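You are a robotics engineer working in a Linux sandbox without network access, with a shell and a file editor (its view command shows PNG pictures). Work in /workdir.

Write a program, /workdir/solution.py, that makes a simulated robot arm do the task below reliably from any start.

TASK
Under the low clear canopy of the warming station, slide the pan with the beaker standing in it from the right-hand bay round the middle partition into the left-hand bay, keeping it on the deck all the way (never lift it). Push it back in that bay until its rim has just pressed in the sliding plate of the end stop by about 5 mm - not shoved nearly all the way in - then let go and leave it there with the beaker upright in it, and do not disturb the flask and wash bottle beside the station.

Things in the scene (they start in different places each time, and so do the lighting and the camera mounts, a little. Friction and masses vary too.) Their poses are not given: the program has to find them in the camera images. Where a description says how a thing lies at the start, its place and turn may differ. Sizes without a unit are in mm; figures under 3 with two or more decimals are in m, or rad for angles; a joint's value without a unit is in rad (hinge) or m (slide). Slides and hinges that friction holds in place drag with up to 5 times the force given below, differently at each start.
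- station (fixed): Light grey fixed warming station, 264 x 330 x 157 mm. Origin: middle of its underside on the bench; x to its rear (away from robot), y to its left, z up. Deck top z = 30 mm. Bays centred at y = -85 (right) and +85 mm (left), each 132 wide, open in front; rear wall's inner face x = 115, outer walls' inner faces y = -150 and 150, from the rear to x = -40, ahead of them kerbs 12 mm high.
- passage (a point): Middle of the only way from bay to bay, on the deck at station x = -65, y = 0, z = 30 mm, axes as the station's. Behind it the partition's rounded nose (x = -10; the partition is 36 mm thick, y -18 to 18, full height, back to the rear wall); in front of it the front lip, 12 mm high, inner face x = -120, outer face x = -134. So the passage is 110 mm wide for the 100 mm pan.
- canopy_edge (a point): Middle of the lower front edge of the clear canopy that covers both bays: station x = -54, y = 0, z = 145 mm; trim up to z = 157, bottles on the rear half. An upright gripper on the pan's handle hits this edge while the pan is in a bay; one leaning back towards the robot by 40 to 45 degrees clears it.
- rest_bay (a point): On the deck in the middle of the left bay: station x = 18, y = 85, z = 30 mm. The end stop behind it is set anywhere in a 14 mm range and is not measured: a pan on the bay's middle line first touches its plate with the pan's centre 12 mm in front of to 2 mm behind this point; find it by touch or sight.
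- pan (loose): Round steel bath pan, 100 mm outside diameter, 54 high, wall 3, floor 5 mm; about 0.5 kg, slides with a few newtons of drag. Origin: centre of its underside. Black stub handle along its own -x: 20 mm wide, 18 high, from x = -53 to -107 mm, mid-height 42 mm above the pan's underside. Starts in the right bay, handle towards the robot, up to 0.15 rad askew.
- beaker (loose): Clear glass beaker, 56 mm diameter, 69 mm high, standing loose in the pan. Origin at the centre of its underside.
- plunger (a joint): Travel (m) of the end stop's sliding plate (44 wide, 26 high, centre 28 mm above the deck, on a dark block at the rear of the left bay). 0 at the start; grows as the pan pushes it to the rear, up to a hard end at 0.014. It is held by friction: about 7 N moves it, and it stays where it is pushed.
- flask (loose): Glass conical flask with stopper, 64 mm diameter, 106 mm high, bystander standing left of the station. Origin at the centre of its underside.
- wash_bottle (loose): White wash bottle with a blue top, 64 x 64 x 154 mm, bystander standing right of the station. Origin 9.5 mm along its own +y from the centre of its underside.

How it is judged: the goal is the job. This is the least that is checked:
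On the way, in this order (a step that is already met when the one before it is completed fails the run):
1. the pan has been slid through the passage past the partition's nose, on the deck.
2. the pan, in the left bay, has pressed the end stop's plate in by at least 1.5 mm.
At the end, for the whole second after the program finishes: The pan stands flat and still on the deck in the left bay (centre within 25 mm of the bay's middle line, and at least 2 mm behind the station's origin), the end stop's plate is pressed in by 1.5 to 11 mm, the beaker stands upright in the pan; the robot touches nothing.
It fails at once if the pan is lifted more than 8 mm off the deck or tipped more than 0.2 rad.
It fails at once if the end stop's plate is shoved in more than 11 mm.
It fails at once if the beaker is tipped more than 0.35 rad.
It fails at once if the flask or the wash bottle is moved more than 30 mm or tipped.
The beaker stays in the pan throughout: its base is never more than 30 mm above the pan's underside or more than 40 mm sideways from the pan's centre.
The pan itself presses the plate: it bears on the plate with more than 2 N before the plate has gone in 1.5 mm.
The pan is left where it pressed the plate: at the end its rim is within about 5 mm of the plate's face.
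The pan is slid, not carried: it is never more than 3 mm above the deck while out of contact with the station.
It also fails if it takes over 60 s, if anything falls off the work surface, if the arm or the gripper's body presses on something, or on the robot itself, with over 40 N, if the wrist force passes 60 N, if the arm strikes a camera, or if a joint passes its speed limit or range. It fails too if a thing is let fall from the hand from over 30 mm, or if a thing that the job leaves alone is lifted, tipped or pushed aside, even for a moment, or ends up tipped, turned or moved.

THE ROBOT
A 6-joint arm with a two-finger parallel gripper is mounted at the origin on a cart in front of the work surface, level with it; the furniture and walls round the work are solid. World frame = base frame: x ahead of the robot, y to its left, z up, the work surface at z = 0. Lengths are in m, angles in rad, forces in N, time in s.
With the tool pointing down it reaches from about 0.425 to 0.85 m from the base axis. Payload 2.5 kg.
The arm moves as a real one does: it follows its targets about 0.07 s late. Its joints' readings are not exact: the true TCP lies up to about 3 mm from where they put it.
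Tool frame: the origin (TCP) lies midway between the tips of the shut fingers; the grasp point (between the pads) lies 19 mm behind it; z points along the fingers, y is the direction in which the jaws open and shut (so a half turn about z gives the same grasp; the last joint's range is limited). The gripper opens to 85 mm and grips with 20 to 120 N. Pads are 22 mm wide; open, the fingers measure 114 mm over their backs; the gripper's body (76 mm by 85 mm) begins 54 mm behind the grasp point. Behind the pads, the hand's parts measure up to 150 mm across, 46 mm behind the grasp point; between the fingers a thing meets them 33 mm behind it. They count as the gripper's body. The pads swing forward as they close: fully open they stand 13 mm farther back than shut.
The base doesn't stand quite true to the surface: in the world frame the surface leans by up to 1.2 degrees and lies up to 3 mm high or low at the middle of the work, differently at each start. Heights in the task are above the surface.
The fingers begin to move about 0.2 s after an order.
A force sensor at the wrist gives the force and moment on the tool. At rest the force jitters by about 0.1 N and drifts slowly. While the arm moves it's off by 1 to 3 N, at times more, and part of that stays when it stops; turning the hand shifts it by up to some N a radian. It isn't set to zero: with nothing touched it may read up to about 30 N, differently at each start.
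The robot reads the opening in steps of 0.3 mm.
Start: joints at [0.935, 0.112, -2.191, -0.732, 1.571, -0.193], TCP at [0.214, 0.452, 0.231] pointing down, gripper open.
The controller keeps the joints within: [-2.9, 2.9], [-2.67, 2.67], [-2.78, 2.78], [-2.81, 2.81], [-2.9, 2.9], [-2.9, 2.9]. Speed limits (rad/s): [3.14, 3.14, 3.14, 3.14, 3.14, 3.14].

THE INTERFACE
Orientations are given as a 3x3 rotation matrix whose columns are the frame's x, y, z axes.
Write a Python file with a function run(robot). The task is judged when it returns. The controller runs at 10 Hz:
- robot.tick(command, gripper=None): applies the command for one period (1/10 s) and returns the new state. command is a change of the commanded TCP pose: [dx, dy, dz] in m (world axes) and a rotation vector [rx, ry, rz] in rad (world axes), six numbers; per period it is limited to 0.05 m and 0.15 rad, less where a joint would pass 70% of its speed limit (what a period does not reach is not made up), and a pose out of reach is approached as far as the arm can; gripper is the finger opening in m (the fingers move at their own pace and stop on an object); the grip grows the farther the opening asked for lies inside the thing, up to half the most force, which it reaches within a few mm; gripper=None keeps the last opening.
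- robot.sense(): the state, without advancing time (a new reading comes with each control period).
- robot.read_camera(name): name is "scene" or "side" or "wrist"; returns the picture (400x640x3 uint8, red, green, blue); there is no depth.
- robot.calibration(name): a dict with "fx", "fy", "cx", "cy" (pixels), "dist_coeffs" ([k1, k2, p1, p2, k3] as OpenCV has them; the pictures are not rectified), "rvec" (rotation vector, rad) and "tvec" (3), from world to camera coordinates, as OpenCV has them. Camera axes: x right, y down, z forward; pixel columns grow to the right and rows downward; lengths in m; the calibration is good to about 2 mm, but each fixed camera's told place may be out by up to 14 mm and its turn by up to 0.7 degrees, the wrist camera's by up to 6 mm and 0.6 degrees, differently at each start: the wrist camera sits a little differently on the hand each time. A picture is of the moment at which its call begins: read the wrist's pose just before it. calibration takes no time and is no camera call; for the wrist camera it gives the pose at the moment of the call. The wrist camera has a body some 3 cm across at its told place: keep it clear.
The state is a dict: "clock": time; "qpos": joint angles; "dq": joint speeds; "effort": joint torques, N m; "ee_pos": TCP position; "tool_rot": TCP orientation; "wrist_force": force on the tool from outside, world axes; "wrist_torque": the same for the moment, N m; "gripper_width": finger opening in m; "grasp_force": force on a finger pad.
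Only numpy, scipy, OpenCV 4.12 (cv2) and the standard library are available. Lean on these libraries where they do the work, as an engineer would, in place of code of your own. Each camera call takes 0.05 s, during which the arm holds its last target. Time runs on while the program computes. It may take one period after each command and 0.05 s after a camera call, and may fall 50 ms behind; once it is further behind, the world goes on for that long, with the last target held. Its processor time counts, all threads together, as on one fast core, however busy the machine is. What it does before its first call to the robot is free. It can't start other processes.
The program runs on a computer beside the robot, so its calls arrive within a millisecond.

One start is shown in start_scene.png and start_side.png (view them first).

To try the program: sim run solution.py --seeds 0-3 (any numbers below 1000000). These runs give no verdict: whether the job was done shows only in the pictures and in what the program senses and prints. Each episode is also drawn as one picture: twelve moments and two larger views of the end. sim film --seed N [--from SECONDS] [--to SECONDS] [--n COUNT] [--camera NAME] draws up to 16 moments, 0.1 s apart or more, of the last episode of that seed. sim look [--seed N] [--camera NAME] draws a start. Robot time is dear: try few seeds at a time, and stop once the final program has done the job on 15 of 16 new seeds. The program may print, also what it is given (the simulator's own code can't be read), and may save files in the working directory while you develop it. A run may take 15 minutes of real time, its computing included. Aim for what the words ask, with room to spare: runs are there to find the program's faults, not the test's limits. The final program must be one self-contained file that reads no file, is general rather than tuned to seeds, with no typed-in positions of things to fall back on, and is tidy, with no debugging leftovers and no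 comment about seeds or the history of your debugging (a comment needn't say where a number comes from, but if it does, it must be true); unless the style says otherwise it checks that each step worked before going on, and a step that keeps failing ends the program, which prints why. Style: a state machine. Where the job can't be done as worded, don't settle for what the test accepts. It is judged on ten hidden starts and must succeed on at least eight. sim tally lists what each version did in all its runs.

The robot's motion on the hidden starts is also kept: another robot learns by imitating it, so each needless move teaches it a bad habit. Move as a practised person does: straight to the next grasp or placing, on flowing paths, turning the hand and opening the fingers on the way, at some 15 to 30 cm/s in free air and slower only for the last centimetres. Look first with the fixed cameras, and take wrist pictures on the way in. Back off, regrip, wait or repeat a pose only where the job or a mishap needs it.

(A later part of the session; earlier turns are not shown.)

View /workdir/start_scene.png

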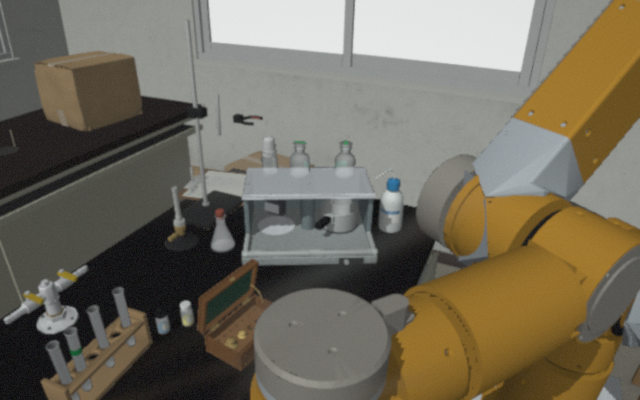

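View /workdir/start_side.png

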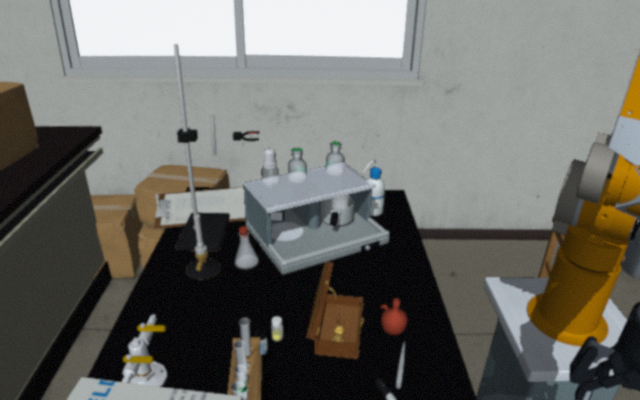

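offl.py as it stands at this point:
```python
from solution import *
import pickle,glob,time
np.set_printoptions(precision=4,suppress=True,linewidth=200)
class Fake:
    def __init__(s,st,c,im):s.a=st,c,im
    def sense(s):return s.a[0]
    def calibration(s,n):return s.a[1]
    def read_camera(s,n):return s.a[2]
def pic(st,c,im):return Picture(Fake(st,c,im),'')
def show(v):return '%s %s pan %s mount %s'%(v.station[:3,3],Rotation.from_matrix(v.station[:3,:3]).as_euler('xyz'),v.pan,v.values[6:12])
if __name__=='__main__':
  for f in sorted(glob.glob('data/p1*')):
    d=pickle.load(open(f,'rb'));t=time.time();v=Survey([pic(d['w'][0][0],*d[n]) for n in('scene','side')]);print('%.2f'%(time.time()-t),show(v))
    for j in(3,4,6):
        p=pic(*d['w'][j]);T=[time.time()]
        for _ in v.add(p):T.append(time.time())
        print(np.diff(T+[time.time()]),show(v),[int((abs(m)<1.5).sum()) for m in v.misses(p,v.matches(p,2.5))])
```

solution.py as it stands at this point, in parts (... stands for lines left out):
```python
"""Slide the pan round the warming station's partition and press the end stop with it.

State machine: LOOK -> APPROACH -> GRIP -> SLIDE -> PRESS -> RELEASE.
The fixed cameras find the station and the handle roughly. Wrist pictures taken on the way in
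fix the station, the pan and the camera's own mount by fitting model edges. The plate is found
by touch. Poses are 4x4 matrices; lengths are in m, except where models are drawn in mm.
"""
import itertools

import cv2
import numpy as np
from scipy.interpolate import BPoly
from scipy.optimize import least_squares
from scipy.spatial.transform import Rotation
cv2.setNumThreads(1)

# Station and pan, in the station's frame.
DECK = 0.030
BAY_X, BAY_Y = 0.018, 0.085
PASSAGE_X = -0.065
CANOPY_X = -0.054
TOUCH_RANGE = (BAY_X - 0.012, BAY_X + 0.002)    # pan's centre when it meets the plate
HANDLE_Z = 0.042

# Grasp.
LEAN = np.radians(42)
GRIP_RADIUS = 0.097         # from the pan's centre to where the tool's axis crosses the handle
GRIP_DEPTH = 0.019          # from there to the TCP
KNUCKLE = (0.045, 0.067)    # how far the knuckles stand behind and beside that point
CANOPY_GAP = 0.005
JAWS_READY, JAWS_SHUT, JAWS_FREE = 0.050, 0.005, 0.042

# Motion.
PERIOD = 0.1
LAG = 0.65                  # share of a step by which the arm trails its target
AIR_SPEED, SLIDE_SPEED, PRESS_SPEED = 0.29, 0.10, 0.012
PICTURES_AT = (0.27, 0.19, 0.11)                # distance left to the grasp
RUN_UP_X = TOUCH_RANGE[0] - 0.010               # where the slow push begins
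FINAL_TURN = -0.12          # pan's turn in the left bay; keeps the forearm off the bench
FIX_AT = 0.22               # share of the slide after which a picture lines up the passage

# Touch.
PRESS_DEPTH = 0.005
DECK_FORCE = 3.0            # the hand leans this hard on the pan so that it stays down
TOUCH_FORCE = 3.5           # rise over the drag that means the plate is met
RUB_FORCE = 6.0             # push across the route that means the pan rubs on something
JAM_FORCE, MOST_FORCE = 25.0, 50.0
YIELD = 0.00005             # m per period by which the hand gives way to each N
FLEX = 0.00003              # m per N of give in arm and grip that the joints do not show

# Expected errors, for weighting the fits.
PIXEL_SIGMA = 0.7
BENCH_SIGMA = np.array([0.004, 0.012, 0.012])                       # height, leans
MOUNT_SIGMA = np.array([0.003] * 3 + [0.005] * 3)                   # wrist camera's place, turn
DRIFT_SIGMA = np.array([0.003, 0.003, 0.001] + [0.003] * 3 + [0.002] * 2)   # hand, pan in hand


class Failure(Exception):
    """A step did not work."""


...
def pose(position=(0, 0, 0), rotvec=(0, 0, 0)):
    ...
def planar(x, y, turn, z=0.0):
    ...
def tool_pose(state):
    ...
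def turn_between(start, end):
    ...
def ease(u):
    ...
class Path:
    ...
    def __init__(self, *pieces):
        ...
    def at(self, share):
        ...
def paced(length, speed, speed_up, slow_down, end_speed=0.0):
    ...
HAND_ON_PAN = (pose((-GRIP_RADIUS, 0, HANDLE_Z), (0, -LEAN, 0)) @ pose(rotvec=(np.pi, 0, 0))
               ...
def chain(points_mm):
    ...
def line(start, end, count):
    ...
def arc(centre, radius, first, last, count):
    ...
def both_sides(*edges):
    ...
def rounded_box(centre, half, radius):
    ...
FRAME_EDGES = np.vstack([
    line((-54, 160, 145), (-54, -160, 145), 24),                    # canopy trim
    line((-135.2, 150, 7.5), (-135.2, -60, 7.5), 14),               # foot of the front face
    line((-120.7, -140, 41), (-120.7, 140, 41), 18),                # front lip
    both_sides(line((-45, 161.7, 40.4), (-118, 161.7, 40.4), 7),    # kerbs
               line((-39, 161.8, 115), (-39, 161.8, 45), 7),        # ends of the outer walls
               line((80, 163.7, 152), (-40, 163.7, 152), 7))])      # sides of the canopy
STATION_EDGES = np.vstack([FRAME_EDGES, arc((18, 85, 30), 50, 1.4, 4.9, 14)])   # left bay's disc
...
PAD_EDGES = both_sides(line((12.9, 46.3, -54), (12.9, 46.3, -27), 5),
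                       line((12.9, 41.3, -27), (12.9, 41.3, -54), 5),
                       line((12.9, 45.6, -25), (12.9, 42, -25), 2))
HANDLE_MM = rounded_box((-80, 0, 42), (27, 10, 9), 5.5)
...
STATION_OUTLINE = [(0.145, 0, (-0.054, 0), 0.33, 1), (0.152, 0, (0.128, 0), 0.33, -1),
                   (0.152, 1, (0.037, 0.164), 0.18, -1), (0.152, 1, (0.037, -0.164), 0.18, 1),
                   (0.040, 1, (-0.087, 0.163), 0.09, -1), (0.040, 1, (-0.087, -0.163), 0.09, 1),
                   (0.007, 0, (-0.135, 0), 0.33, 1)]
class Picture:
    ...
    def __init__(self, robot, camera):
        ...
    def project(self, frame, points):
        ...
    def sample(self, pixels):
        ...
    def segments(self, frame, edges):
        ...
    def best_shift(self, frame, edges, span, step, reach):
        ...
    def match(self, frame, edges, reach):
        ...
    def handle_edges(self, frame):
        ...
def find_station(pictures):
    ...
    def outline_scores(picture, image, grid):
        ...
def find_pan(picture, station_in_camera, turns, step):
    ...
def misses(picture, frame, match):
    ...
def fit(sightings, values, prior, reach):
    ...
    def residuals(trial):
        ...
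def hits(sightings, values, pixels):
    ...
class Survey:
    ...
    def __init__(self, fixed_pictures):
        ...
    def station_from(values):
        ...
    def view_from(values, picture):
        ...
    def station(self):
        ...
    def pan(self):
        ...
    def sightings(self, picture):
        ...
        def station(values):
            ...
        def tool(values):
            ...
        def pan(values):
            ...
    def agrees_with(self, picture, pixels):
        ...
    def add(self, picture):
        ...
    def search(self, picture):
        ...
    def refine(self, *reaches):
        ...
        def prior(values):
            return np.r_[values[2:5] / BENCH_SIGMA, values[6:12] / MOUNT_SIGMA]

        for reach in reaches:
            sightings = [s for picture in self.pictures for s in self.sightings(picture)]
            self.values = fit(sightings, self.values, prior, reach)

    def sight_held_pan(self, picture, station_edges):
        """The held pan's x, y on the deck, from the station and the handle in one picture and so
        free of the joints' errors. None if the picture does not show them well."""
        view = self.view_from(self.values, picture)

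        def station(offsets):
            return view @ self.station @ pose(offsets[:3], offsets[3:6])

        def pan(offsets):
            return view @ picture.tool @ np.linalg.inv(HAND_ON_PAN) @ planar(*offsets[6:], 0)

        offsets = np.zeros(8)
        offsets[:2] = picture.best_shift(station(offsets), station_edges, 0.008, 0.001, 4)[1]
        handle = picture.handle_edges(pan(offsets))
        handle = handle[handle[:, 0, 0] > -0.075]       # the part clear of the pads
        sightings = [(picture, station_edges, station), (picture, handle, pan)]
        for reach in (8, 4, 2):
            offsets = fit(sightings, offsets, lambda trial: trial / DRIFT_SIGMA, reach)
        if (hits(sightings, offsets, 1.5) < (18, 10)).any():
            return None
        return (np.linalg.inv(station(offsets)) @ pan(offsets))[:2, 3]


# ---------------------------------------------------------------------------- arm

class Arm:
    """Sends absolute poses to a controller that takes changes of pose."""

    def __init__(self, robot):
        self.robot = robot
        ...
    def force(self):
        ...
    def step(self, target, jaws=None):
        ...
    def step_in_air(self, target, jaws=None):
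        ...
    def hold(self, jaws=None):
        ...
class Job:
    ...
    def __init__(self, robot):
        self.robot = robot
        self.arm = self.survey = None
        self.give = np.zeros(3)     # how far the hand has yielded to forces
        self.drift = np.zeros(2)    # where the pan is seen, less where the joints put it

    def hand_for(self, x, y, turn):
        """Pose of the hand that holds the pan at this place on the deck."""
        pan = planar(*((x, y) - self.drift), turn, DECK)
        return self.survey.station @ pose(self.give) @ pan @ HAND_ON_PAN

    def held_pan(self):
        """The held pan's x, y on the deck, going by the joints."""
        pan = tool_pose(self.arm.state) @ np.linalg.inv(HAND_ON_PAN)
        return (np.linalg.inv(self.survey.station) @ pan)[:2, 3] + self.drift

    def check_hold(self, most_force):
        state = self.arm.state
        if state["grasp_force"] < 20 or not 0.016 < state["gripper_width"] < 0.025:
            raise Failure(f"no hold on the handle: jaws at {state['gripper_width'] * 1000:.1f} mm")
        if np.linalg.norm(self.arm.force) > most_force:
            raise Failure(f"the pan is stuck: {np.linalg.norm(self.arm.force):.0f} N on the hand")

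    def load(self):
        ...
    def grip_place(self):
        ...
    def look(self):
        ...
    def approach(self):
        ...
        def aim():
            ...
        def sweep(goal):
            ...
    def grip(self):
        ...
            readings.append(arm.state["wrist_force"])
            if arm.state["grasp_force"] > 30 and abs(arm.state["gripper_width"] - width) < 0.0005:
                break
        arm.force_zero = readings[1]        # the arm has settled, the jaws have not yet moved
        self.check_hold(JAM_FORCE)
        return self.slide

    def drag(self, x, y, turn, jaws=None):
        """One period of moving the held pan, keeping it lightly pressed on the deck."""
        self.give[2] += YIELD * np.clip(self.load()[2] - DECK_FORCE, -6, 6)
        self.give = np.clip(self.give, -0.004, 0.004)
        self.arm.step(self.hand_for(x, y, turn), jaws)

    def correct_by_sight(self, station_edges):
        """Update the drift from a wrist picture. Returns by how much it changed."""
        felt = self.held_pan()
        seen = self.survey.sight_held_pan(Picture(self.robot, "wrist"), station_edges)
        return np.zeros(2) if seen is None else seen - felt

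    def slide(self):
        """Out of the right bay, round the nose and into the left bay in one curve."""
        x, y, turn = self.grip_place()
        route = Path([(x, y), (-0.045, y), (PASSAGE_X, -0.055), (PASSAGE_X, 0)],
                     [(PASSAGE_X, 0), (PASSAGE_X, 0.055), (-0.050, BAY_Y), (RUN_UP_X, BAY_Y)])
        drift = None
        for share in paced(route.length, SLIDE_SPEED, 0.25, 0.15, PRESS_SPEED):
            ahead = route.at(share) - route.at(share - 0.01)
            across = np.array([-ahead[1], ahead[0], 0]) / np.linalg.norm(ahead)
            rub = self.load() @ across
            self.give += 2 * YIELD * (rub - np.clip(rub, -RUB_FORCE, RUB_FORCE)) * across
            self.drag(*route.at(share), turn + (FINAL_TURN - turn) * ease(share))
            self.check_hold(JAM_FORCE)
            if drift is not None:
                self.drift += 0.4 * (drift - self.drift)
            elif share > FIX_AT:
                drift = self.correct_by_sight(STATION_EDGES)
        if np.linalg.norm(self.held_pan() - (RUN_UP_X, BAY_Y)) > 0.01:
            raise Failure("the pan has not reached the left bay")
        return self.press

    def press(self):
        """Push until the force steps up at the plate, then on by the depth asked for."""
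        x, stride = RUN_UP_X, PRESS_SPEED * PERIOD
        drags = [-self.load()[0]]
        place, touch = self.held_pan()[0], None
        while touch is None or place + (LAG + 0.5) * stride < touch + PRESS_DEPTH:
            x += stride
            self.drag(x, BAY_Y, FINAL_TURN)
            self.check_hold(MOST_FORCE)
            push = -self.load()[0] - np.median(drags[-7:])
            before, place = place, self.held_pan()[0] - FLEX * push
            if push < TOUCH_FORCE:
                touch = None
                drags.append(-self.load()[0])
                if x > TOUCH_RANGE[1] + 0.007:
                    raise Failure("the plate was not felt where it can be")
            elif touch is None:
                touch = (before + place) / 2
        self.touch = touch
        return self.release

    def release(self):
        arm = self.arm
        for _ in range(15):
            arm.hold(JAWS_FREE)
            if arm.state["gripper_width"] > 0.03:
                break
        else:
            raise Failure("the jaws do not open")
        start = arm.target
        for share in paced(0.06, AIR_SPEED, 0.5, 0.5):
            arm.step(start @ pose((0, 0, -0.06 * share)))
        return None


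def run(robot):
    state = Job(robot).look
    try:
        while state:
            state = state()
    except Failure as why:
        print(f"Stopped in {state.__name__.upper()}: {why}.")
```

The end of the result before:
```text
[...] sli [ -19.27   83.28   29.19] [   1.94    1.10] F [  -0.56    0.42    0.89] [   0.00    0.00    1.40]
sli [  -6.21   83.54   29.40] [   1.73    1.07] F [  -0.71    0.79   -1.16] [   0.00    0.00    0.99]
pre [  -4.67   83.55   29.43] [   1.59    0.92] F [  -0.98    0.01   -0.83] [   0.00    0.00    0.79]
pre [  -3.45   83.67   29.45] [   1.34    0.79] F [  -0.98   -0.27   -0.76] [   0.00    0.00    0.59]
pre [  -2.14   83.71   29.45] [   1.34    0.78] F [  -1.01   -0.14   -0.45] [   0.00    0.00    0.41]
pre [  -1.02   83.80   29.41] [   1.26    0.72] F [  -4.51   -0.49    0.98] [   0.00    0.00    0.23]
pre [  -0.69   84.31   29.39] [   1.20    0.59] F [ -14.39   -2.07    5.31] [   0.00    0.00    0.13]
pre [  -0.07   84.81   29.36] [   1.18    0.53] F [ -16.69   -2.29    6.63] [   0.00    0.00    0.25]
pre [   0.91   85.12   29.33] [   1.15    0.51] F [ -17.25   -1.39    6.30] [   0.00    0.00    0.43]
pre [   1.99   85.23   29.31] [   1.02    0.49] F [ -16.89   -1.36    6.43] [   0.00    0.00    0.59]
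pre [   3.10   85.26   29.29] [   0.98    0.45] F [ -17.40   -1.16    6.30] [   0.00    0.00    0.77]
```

```bash
cd /workdir; cat > pl.py <<'E'
from offl import *
import sys
rows=[]
for tag in sys.argv[1:]:
  d=pickle.load(open('data/r_%s.pkl'%tag,'rb'));v=Survey.__new__(Survey);v.values=d['values'];W=[a for n,st,a in d['pics'] if n=='wrist'];I=[]
  for a,x in((W[1],d['touch']),(W[2],d['touch']),(W[-1],d['touch']+.005)):
    p=pic(*a);F=v.view_from(v.values,p)@v.station;c=p.project(F,np.array([.075,.085,.06]));k=6 if a is not W[-1] else 4
    M=np.array([[k,0,280-k*c[0]],[0,k,240-k*c[1]]]);g=cv2.warpAffine(cv2.GaussianBlur(p.grey,(0,0),.6),M,(560,480),flags=cv2.INTER_CUBIC);m=np.median(g[100:300,200:400])
    im=cv2.cvtColor(np.clip((g-m)*9+128,0,255).astype(np.uint8),cv2.COLOR_GRAY2BGR)
    for q in p.project(F,np.array([[x+.05,y,z] for y in np.linspace(.063,.107,5) for z in(.045,.071)])):cv2.circle(im,tuple((M@[*q,1]).round().astype(int)),2,(0,0,255),-1)
    I.append(im)
  rows.append(np.hstack(I))
cv2.imwrite('a.png',np.vstack(rows))
E
python3 pl.py 0.3550 0.3941 0.3542 0.3644
```

View /workdir/a.png

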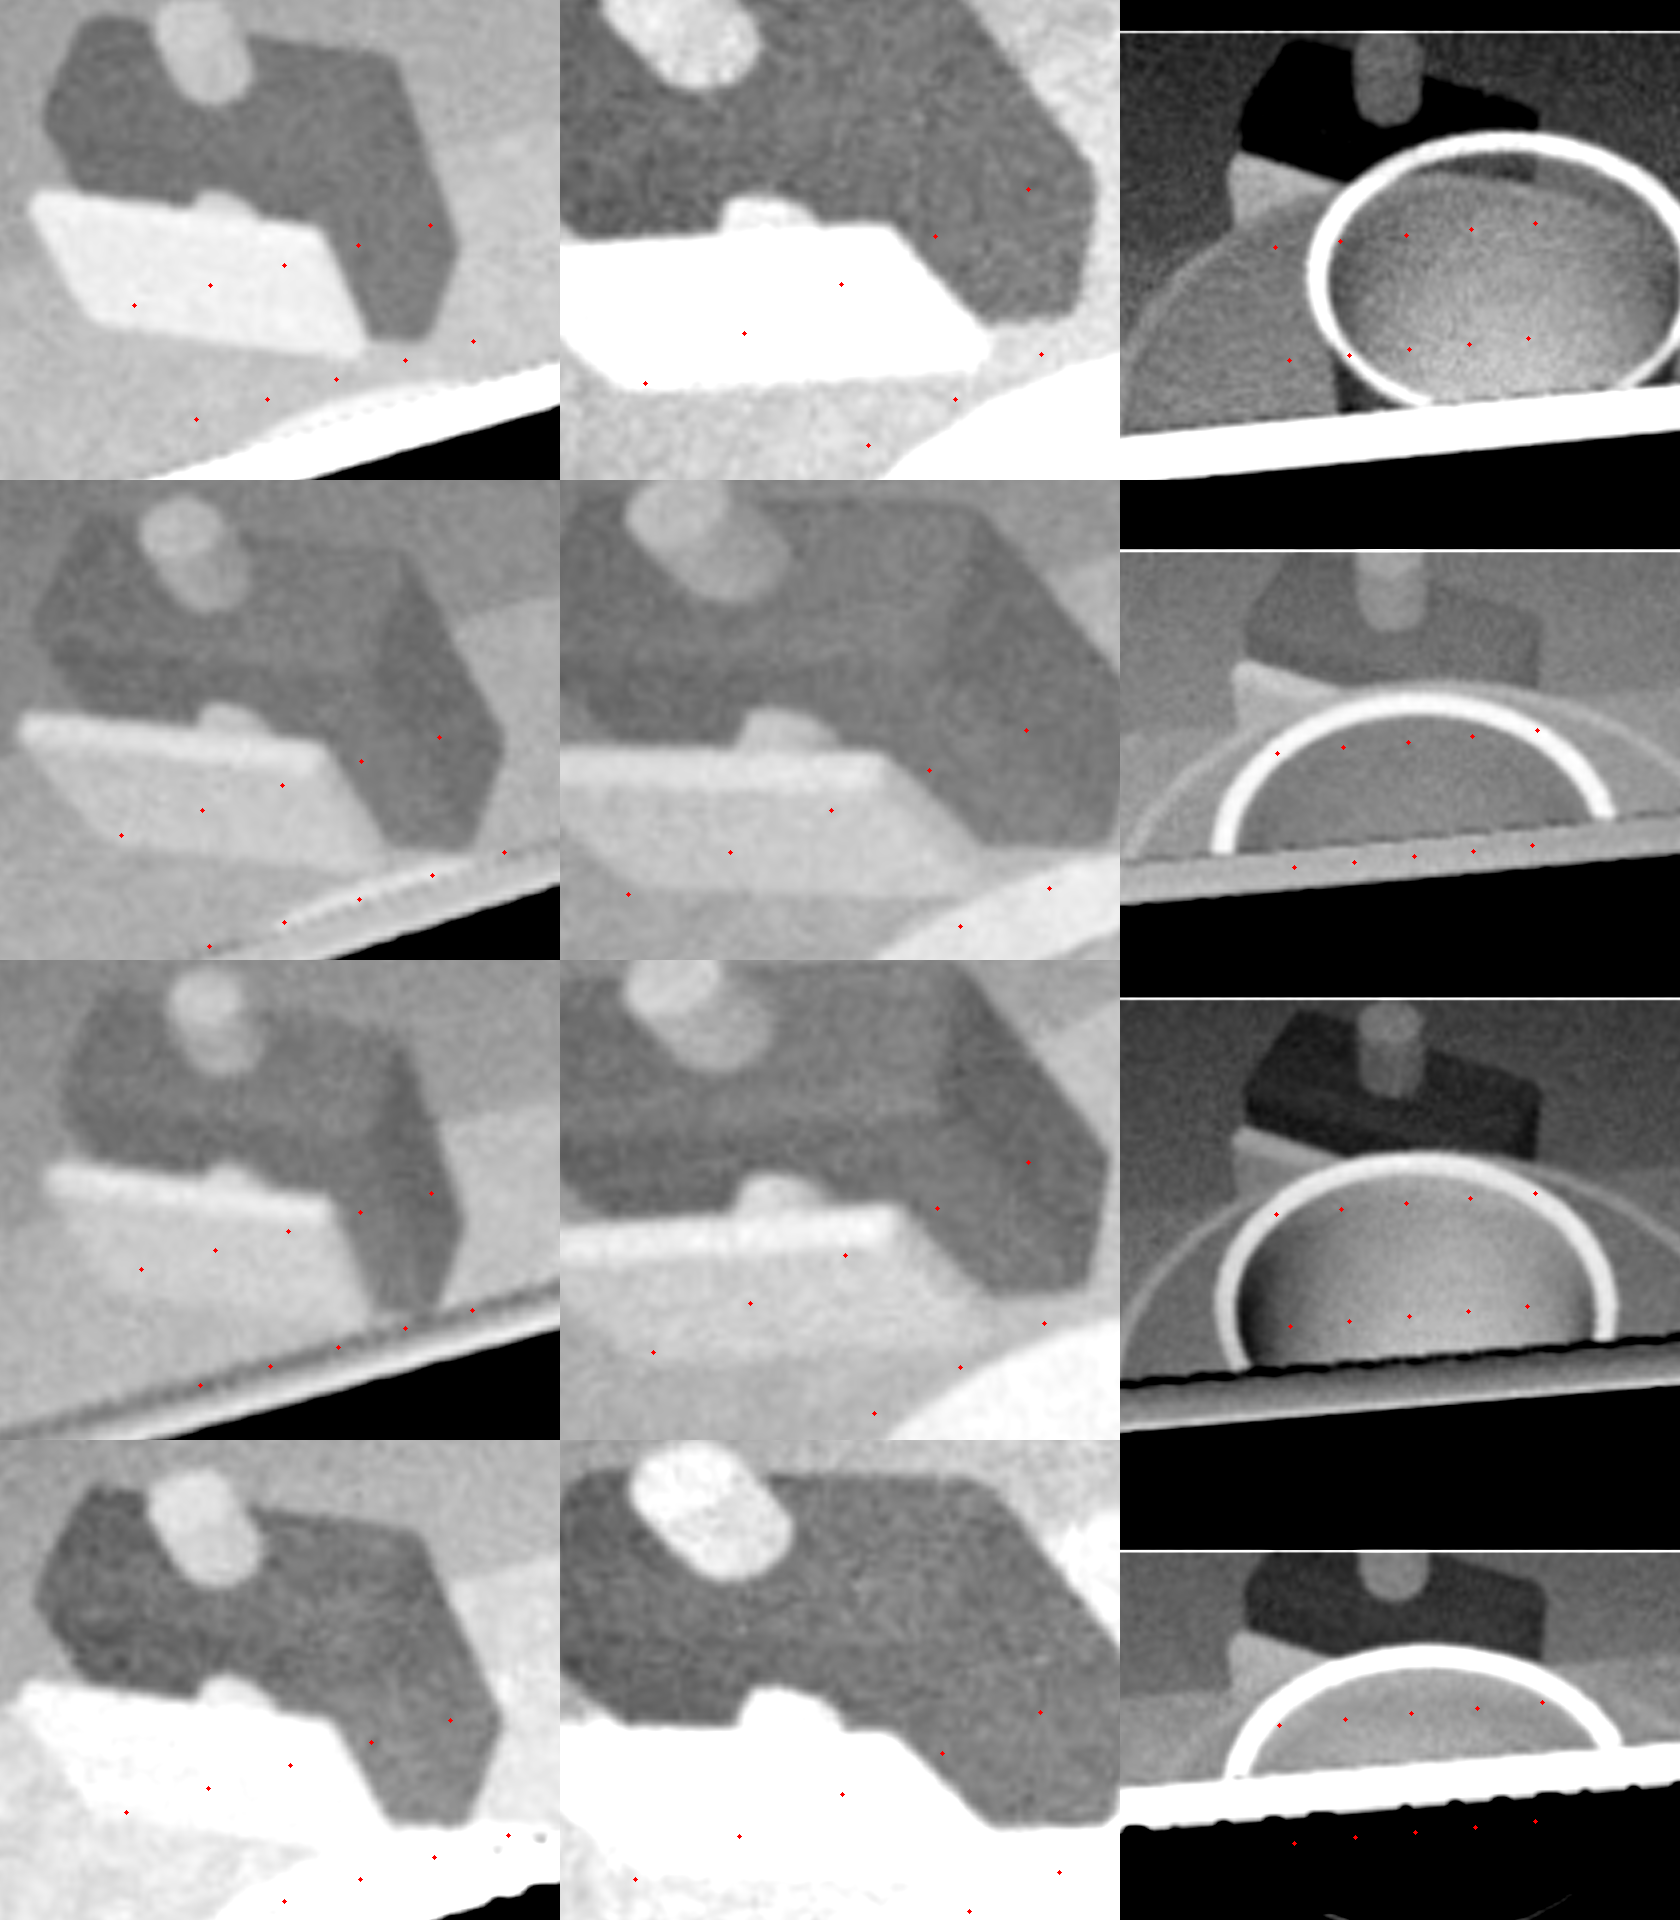

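```bash
cd /workdir; cat > pl2.py <<'E'
from offl import *
import sys
rows=[]
def plan(p,F,z=.071,k=5):
    # rows: x from 125 down to 35 ; cols: y from 135 down to 35
    X,Y=np.mgrid[125:35:-1/k,135:35:-1/k];return p.sample(p.project(F,np.dstack([X,Y,0*X+z*1e3])/1e3))
for tag in sys.argv[1:]:
  d=pickle.load(open('data/r_%s.pkl'%tag,'rb'));v=Survey.__new__(Survey);v.values=d['values'];W=[a for n,st,a in d['pics'] if n=='wrist'];I=[]
  for a in (W[1],W[2],W[-1]):
    p=pic(*a);F0=v.view_from(v.values,p)@v.station;o=np.zeros(6);fr=lambda o:F0@pose(o[:3],o[3:])
    if a is W[-1]:
        for r in(10,5,2):o=fit([(p,FRAME_EDGES,fr)],o,lambda t:t/.003,r)
    g=plan(p,fr(o));m=np.nanmedian(g[100:300,100:400]);im=cv2.cvtColor(np.clip(np.nan_to_num(g-m)*6+128,0,255).astype(np.uint8),cv2.COLOR_GRAY2BGR)
    for x in range(40,125,10):
        cv2.putText(im,str(x),(0,(125-x)*5+4),0,.4,(0,255,255))
        for y in range(45,135,10):cv2.circle(im,((135-y)*5,(125-x)*5),1+(y==85),(0,0,255),-1)
    I.append(im)
  rows.append(np.hstack(I))
cv2.imwrite('a.png',np.vstack(rows))
E
python3 pl2.py 0.3550 0.3941 0.3542 0.3644
```

View /workdir/a.png

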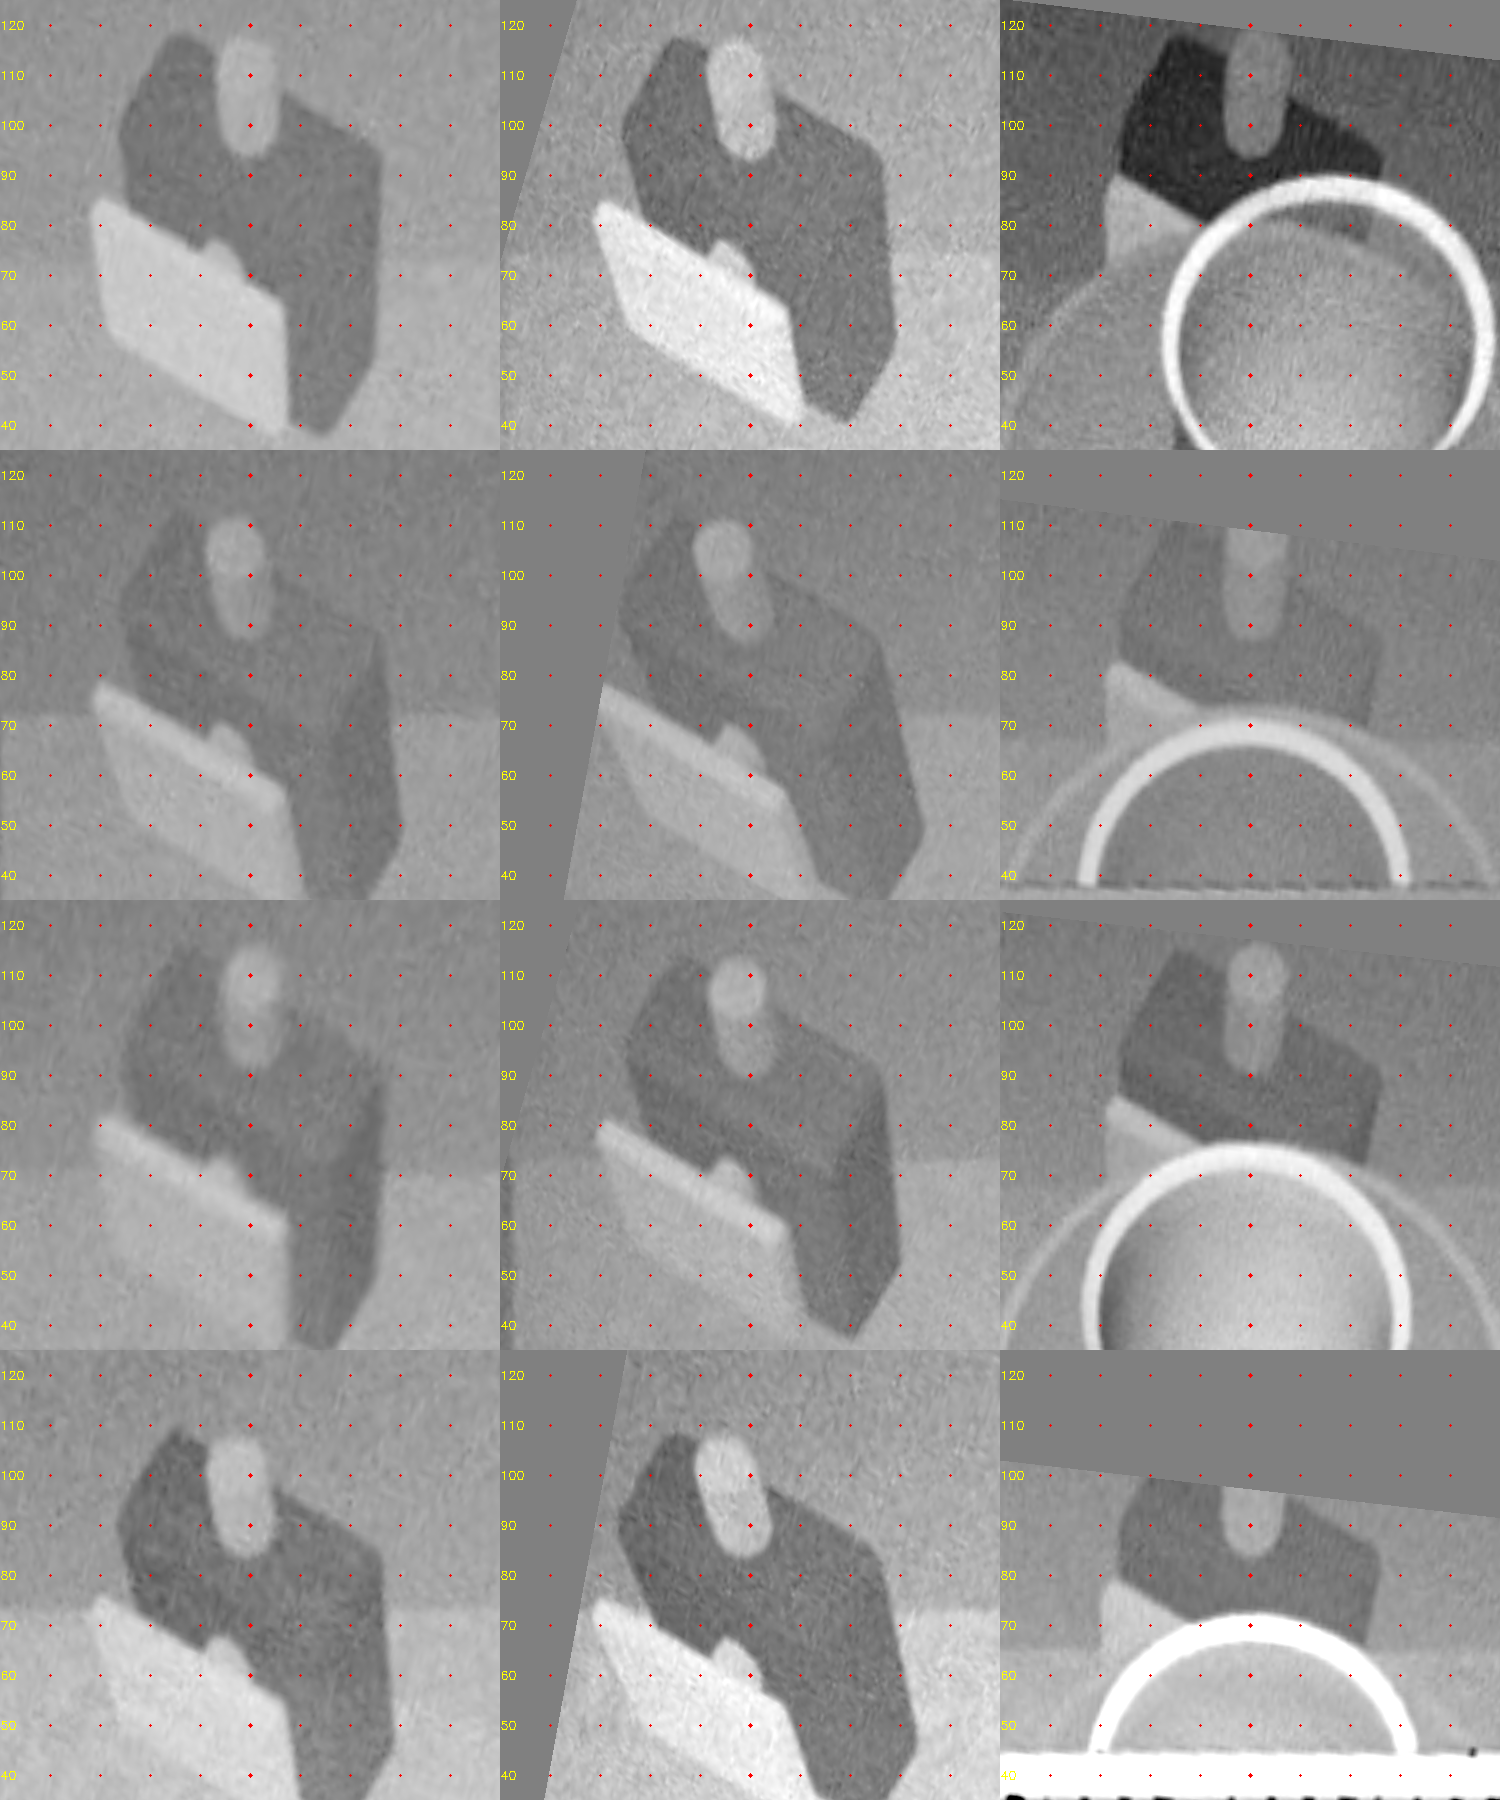

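```bash
cd /workdir; python3 - <<'E'
s=open('solution.py').read()
def rep(a,b):
    global s
    assert s.count(a)==1,a
    s=s.replace(a,b)
def between(a,b,new): rep(s[s.index(a):s.index(b)],new)
rep("PRESS -> RELEASE.","PRESS -> RELEASE -> VERIFY.")
between("TOUCH_RANGE = ","# Grasp.",'''PAN_RADIUS, HANDLE_Z = 0.050, 0.042

# The end stop is mounted askew, its plate facing the left wall's side of the bay, so the pan meets
# the plate's right edge. A lane close to that wall pushes most nearly along the plate's travel.
STOP_TURN = np.radians(-30)
PLATE_EDGE_Y = 0.079
PLATE_EDGE_X = np.array([0.0485, 0.0625])       # range in which the stop may be set
LANE_Y = 0.095
PUSH_TURN = np.arcsin((PLATE_EDGE_Y - LANE_Y) / PAN_RADIUS)
TOUCH_RANGE = PLATE_EDGE_X - PAN_RADIUS * np.cos(PUSH_TURN)     # pan's x when it meets the plate
# The plate's travel for each unit of the pan's travel in x and y.
PLATE_GAIN = np.array([np.cos(PUSH_TURN), np.sin(PUSH_TURN)]) / np.cos(PUSH_TURN - STOP_TURN)

''')
rep("0.050, 0.005, 0.042","0.050, 0.005, 0.038")
rep("0.29, 0.10, 0.012","0.29, 0.11, 0.015")
rep("TOUCH_RANGE[0] - 0.010 ","TOUCH_RANGE[0] - 0.007 ")
rep("FINAL_TURN = -0.12 ","FINAL_TURN = -0.18 ")
between("FIX_AT =","\n# Touch.","RETREAT = 0.06\n")
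rep("FLEX = ","FADE = 0.9                  # share of that give kept from one period to the next\nFLEX = ")
rep("DRIFT_SIGMA = np.array([0.003, 0.003, 0.001] + [0.003] * 3 + [0.002] * 2)   # hand, pan in hand","DRIFT_SIGMA = np.array([0.003, 0.003, 0.001] + [0.003] * 3)         # hand's, from bay to bay")
between("    def sight_held_pan","# ---------------------------------------------------------------------------- arm",'''    def sight_pan(self, picture, expected):
        """The pan's x, y on the deck, sought near the expected x, y and turn. The station and the
        handle are fitted in the same picture, which leaves out the joints' errors."""
        def station(values):
            return self.view_from(self.values, picture) @ self.station @ pose(values[:3], values[3:6])

        def pan(values):
            return station(values) @ planar(*expected, DECK) @ planar(*values[6:])

        values = np.zeros(9)
        values[:2] = picture.best_shift(station(values), FRAME_EDGES, 0.008, 0.001, 3)[1]
        handle = picture.handle_edges(pan(values))
        values[6:8] = picture.best_shift(pan(values), handle, 0.015, 0.001, 3)[1]
        sightings = [(picture, FRAME_EDGES, station), (picture, handle, pan)]
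        for reach in (6, 4, 2):
            values = fit(sightings, values, lambda trial: trial[:6] / DRIFT_SIGMA, reach)
        if (hits(sightings, values, 2) < (20, 22)).any():
            raise Failure("the wrist picture does not show the pan where it was left")
        return (np.linalg.inv(station(values)) @ pan(values))[:2, 3]


''')
between("        self.arm = self.survey = None","    def check_hold",'''        self.arm = self.survey = None
        self.give = np.zeros(3)     # how far the hand has yielded to forces
        self.depth = None           # how far the plate has been pressed
        self.left_at = None         # where the pan stood then

    def hand_for(self, x, y, turn):
        """Pose of the hand that holds the pan at this place on the deck."""
        return self.survey.station @ pose(self.give) @ planar(x, y, turn, DECK) @ HAND_ON_PAN

    def held_pan(self):
        """The held pan's x, y on the deck, going by the joints."""
        pan = tool_pose(self.arm.state) @ np.linalg.inv(HAND_ON_PAN)
        return (np.linalg.inv(self.survey.station) @ pan)[:2, 3]

    def drag(self, x, y, turn):
        """One period of moving the held pan, keeping it lightly pressed on the deck."""
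        self.give[2] += YIELD * np.clip(self.load()[2] - DECK_FORCE, -5, 8)
        self.give *= FADE
        self.arm.step(self.hand_for(x, y, turn))

''')
between("    def drag(self, x, y, turn, jaws=None)","def run(robot)",'''    def slide(self):
        """Out of the right bay, round the nose and into the left bay in one curve."""
        x, y, turn = self.grip_place()
        route = Path([(x, y), (-0.045, y), (PASSAGE_X, -0.055), (PASSAGE_X, 0)],
                     [(PASSAGE_X, 0), (PASSAGE_X, 0.058), (-0.045, LANE_Y), (RUN_UP_X, LANE_Y)])
        for share in paced(route.length, SLIDE_SPEED, 0.25, 0.15, PRESS_SPEED):
            ahead = route.at(share) - route.at(share - 0.01)
            across = np.array([-ahead[1], ahead[0], 0]) / np.linalg.norm(ahead)
            rub = self.load() @ across
            self.give += 2 * YIELD * (rub - np.clip(rub, -RUB_FORCE, RUB_FORCE)) * across
            self.drag(*route.at(share), turn + (FINAL_TURN - turn) * ease(share))
            self.check_hold(JAM_FORCE)
        if np.linalg.norm(self.held_pan() - (RUN_UP_X, LANE_Y)) > 0.01:
            raise Failure("the pan has not reached the left bay")
        return self.press

    def press(self):
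        """Push until the force steps up at the plate, then on by the depth asked for."""
        x, stride = RUN_UP_X, PRESS_SPEED * PERIOD
        drags = [-self.load()[0]]

        def feel():
            """Force on the plate, and the pan's place measured along the plate's travel."""
            force = -self.load()[0] - np.median(drags[-7:])
            return force, PLATE_GAIN @ self.held_pan() - FLEX * force

        place, touch = feel()[1], None
        while touch is None or place + stride < touch + PRESS_DEPTH:    # the arm runs on a little
            x += stride
            if x > TOUCH_RANGE[1] + (0.007 if touch is None else 0.018):
                raise Failure("the plate was not felt to move where it can be")
            self.drag(x, LANE_Y, FINAL_TURN)
            self.check_hold(MOST_FORCE)
            before = place
            push, place = feel()
            if push < TOUCH_FORCE:
                touch = None
                drags.append(-self.load()[0])
            elif touch is None:
                touch = (before + place) / 2
        self.arm.hold()
        self.depth, self.left_at = feel()[1] - touch, self.held_pan()
        print(f"Plate pressed in {self.depth * 1000:.1f} mm with {push:.0f} N.")
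        return self.release

    def release(self):
        """Ease off the push while the jaws start to open, then draw back along the fingers."""
        arm = self.arm
        eased = pose((0, 0, 0.001)) @ tool_pose(arm.state)
        for _ in range(15):
            arm.step(eased, JAWS_FREE)
            if arm.state["gripper_width"] > 0.028:
                break
        else:
            raise Failure("the jaws do not open")
        for share in paced(RETREAT, AIR_SPEED, 0.6, 0.6):
            arm.step(eased @ pose((0, 0, -RETREAT * share)))
        return self.verify

    def verify(self):
        if abs(self.depth - PRESS_DEPTH) > 0.002:
            raise Failure("the plate is not pressed in by the depth asked for")
        seen = self.survey.sight_pan(Picture(self.robot, "wrist"), (*self.left_at, FINAL_TURN))
        moved = np.linalg.norm(seen - self.left_at)
        if moved > 0.005:
            raise Failure(f"the pan stands {moved * 1000:.0f} mm from where it pressed the plate")
        print(f"Done: pan seen at station x = {seen[0] * 1000:.1f}, y = {seen[1] * 1000:.1f} mm, "
              f"{moved * 1000:.1f} mm from where the joints put it.")
        return None


''')
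open('solution.py','w').write(s)
h=open('harness.txt').read()
h=h.replace("DENSE=True","DENSE=False").replace("drift=job.drift,touch=getattr(job,'touch',None)","depth=job.depth")
open('harness.txt','w').write(h)
E
cat > sm.py <<'E'
from offl import *
import sys,kin2
np.set_printoptions(formatter={'float':lambda x:'%.1f'%x})
for tag in sys.argv[1:]:
  d=pickle.load(open('data/r_%s.pkl'%tag,'rb'));v=Survey.__new__(Survey);v.values=d['values'];S=v.station;L=d['log']
  F=lambda n:np.array([S[:3,:3].T@(l[2]['wrist_force']-d['zero']) for l in L if l[0]==n]);Q=np.array([l[2]['qpos'] for l in L])
  c=Survey([pic(*a) for n,st,a in d['pics'][:2]])
  print(tag,d['values']*1e3,'hand %.2f'%d['place'][2],'\n  coarse err',(c.values-v.values)[[0,1,5,12,13,14]]*1e3,'hits',[list(map(int,hits(v.sightings(pic(*a)),v.values,1.5))) for n,st,a in d['pics'][2:5]],'q3 %.2f q4 %.2f wz %.3f'%(Q[:,2].min(),Q[:,3].min(),min(kin2.fk(q)[0][3,2] for q in Q)))
  if not d['why']:print('  app end',abs(F('approach')[-6:]).max(0),'grip',abs(F('grip')).max(0),'slide',F('slide').min(0),F('slide').max(0),'\n  press',F('press')[:,0],'rel',F('release')[:,0],F('release')[:,2])
E
cat solution.py harness.txt > dev.py; sim run dev.py --seeds 17-20 | tee out.txt; T=$(grep -o 'tag.*' out.txt | cut -c5-); python3 sm.py $T; python3 pl2.py $T
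```

View /workdir/a.png

```text
seed 17: ran (5.72 s, 0.33 s of it while the program computed)
  peaks (forces smoothed over 0.04 s; joint_speed as a share of its limit): {'wrist_N': 5.12, 'joint_speed': 0.3}
  printed:
    STOPPED approach the wrist pictures do not match the station and the pan
    tag 0.3907
seed 18: ran (12.69 s, 0.34 s of it while the program computed)
  peaks (forces smoothed over 0.04 s; joint_speed as a share of its limit): {'wrist_N': 17.18, 'joint_speed': 0.33}
  printed:
    Plate pressed in 5.1 mm with 15 N.
    Done: pan seen at station x = 20.6, y = 96.8 mm, 1.2 mm from where the joints put it.
    tag 0.3761
seed 19: stopped at 6.57 s: the arm or the gripper's body pressed on something with over 40 N (gripper body on weight_box_c2) (6.57 s, 0.34 s of it while the program computed)
  peaks (forces smoothed over 0.04 s; joint_speed as a share of its limit): {'wrist_N': 24.11, 'joint_speed': 0.38}
seed 20: ran (12.32 s, 0.27 s of it while the program computed)
  peaks (forces smoothed over 0.04 s; joint_speed as a share of its limit): {'wrist_N': 18.83, 'joint_speed': 0.27}
  printed:
    Plate pressed in 5.1 mm with 15 N.
    Done: pan seen at station x = 13.0, y = 96.3 mm, 1.6 mm from where the joints put it.
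    tag 0.3713
seed 17 drawn, picture: /workdir/pics/film_16_17.png
seed 18 drawn, picture: /workdir/pics/film_16_18.png
seed 19 drawn, picture: /workdir/pics/film_16_19.png
seed 20 drawn, picture: /workdir/pics/film_16_20.png
4 run
0.3907 [554.5 -411.3 -1.9 24.8 -9.8 -1120.4 -1.1 -2.6 -5.1 2.2 8.8 5.3 6.7 -92.0 -507.8] hand -0.51 
  coarse err [0.1 4.4 20.4 12.2 -3.7 7.8] hits [[47, 24, 36], [33, 21, 36], [29, 24, 36]] q3 -2.73 q4 -2.03 wz 0.178
0.3761 [555.1 -307.7 4.1 28.6 -5.3 -1189.3 1.1 2.3 -2.6 -8.9 6.6 6.2 14.8 -92.1 -470.0] hand -0.47 
  coarse err [-6.4 17.4 -10.7 0.5 8.3 70.0] hits [[77, 24, 35], [79, 24, 36], [59, 21, 36]] q3 -2.61 q4 -2.06 wz 0.148
  app end [0.5 0.7 1.2] grip [1.2 0.3 2.2] slide [-4.9 -8.2 -3.8] [2.3 1.3 14.0] 
  press [-1.3 -1.2 -0.9 -0.9 -1.3 -1.3 -1.5 -1.4 -1.1 -1.7 -1.2 -1.6 -1.4 -6.8 -13.7 -16.1 -16.9 -16.6 -16.3 -15.5] rel [-12.8 -7.2 -0.1 -0.3 -0.5 0.2 0.3 -0.1 -0.5 -0.3] [4.5 5.0 -0.0 -0.5 -0.9 -0.3 -0.5 0.9 -0.2 0.8]
0.3713 [539.9 -395.9 3.4 9.3 -23.7 -1084.1 1.0 -2.1 -1.9 -13.5 -0.5 -3.2 18.6 -85.8 -606.3] hand -0.61 
  coarse err [6.8 -28.5 -15.9 -3.1 2.5 6.3] hits [[88, 24, 36], [77, 24, 36], [52, 24, 36]] q3 -2.66 q4 -2.22 wz 0.111
  app end [0.3 0.7 1.2] grip [0.4 0.3 1.1] slide [-3.0 -2.1 -0.2] [2.5 1.4 5.9] 
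  press [-2.3 -2.4 -2.3 -2.5 -2.3 -2.4 -2.4 -1.9 -13.3 -17.8 -17.6 -17.6 -17.5 -16.7] rel [-14.4 -8.1 -0.3 -0.1 -0.4 0.8 -0.4 0.4 -1.2 -0.6] [6.4 5.6 -0.7 -1.1 -1.2 -0.7 0.1 0.6 0.3 0.6]
```

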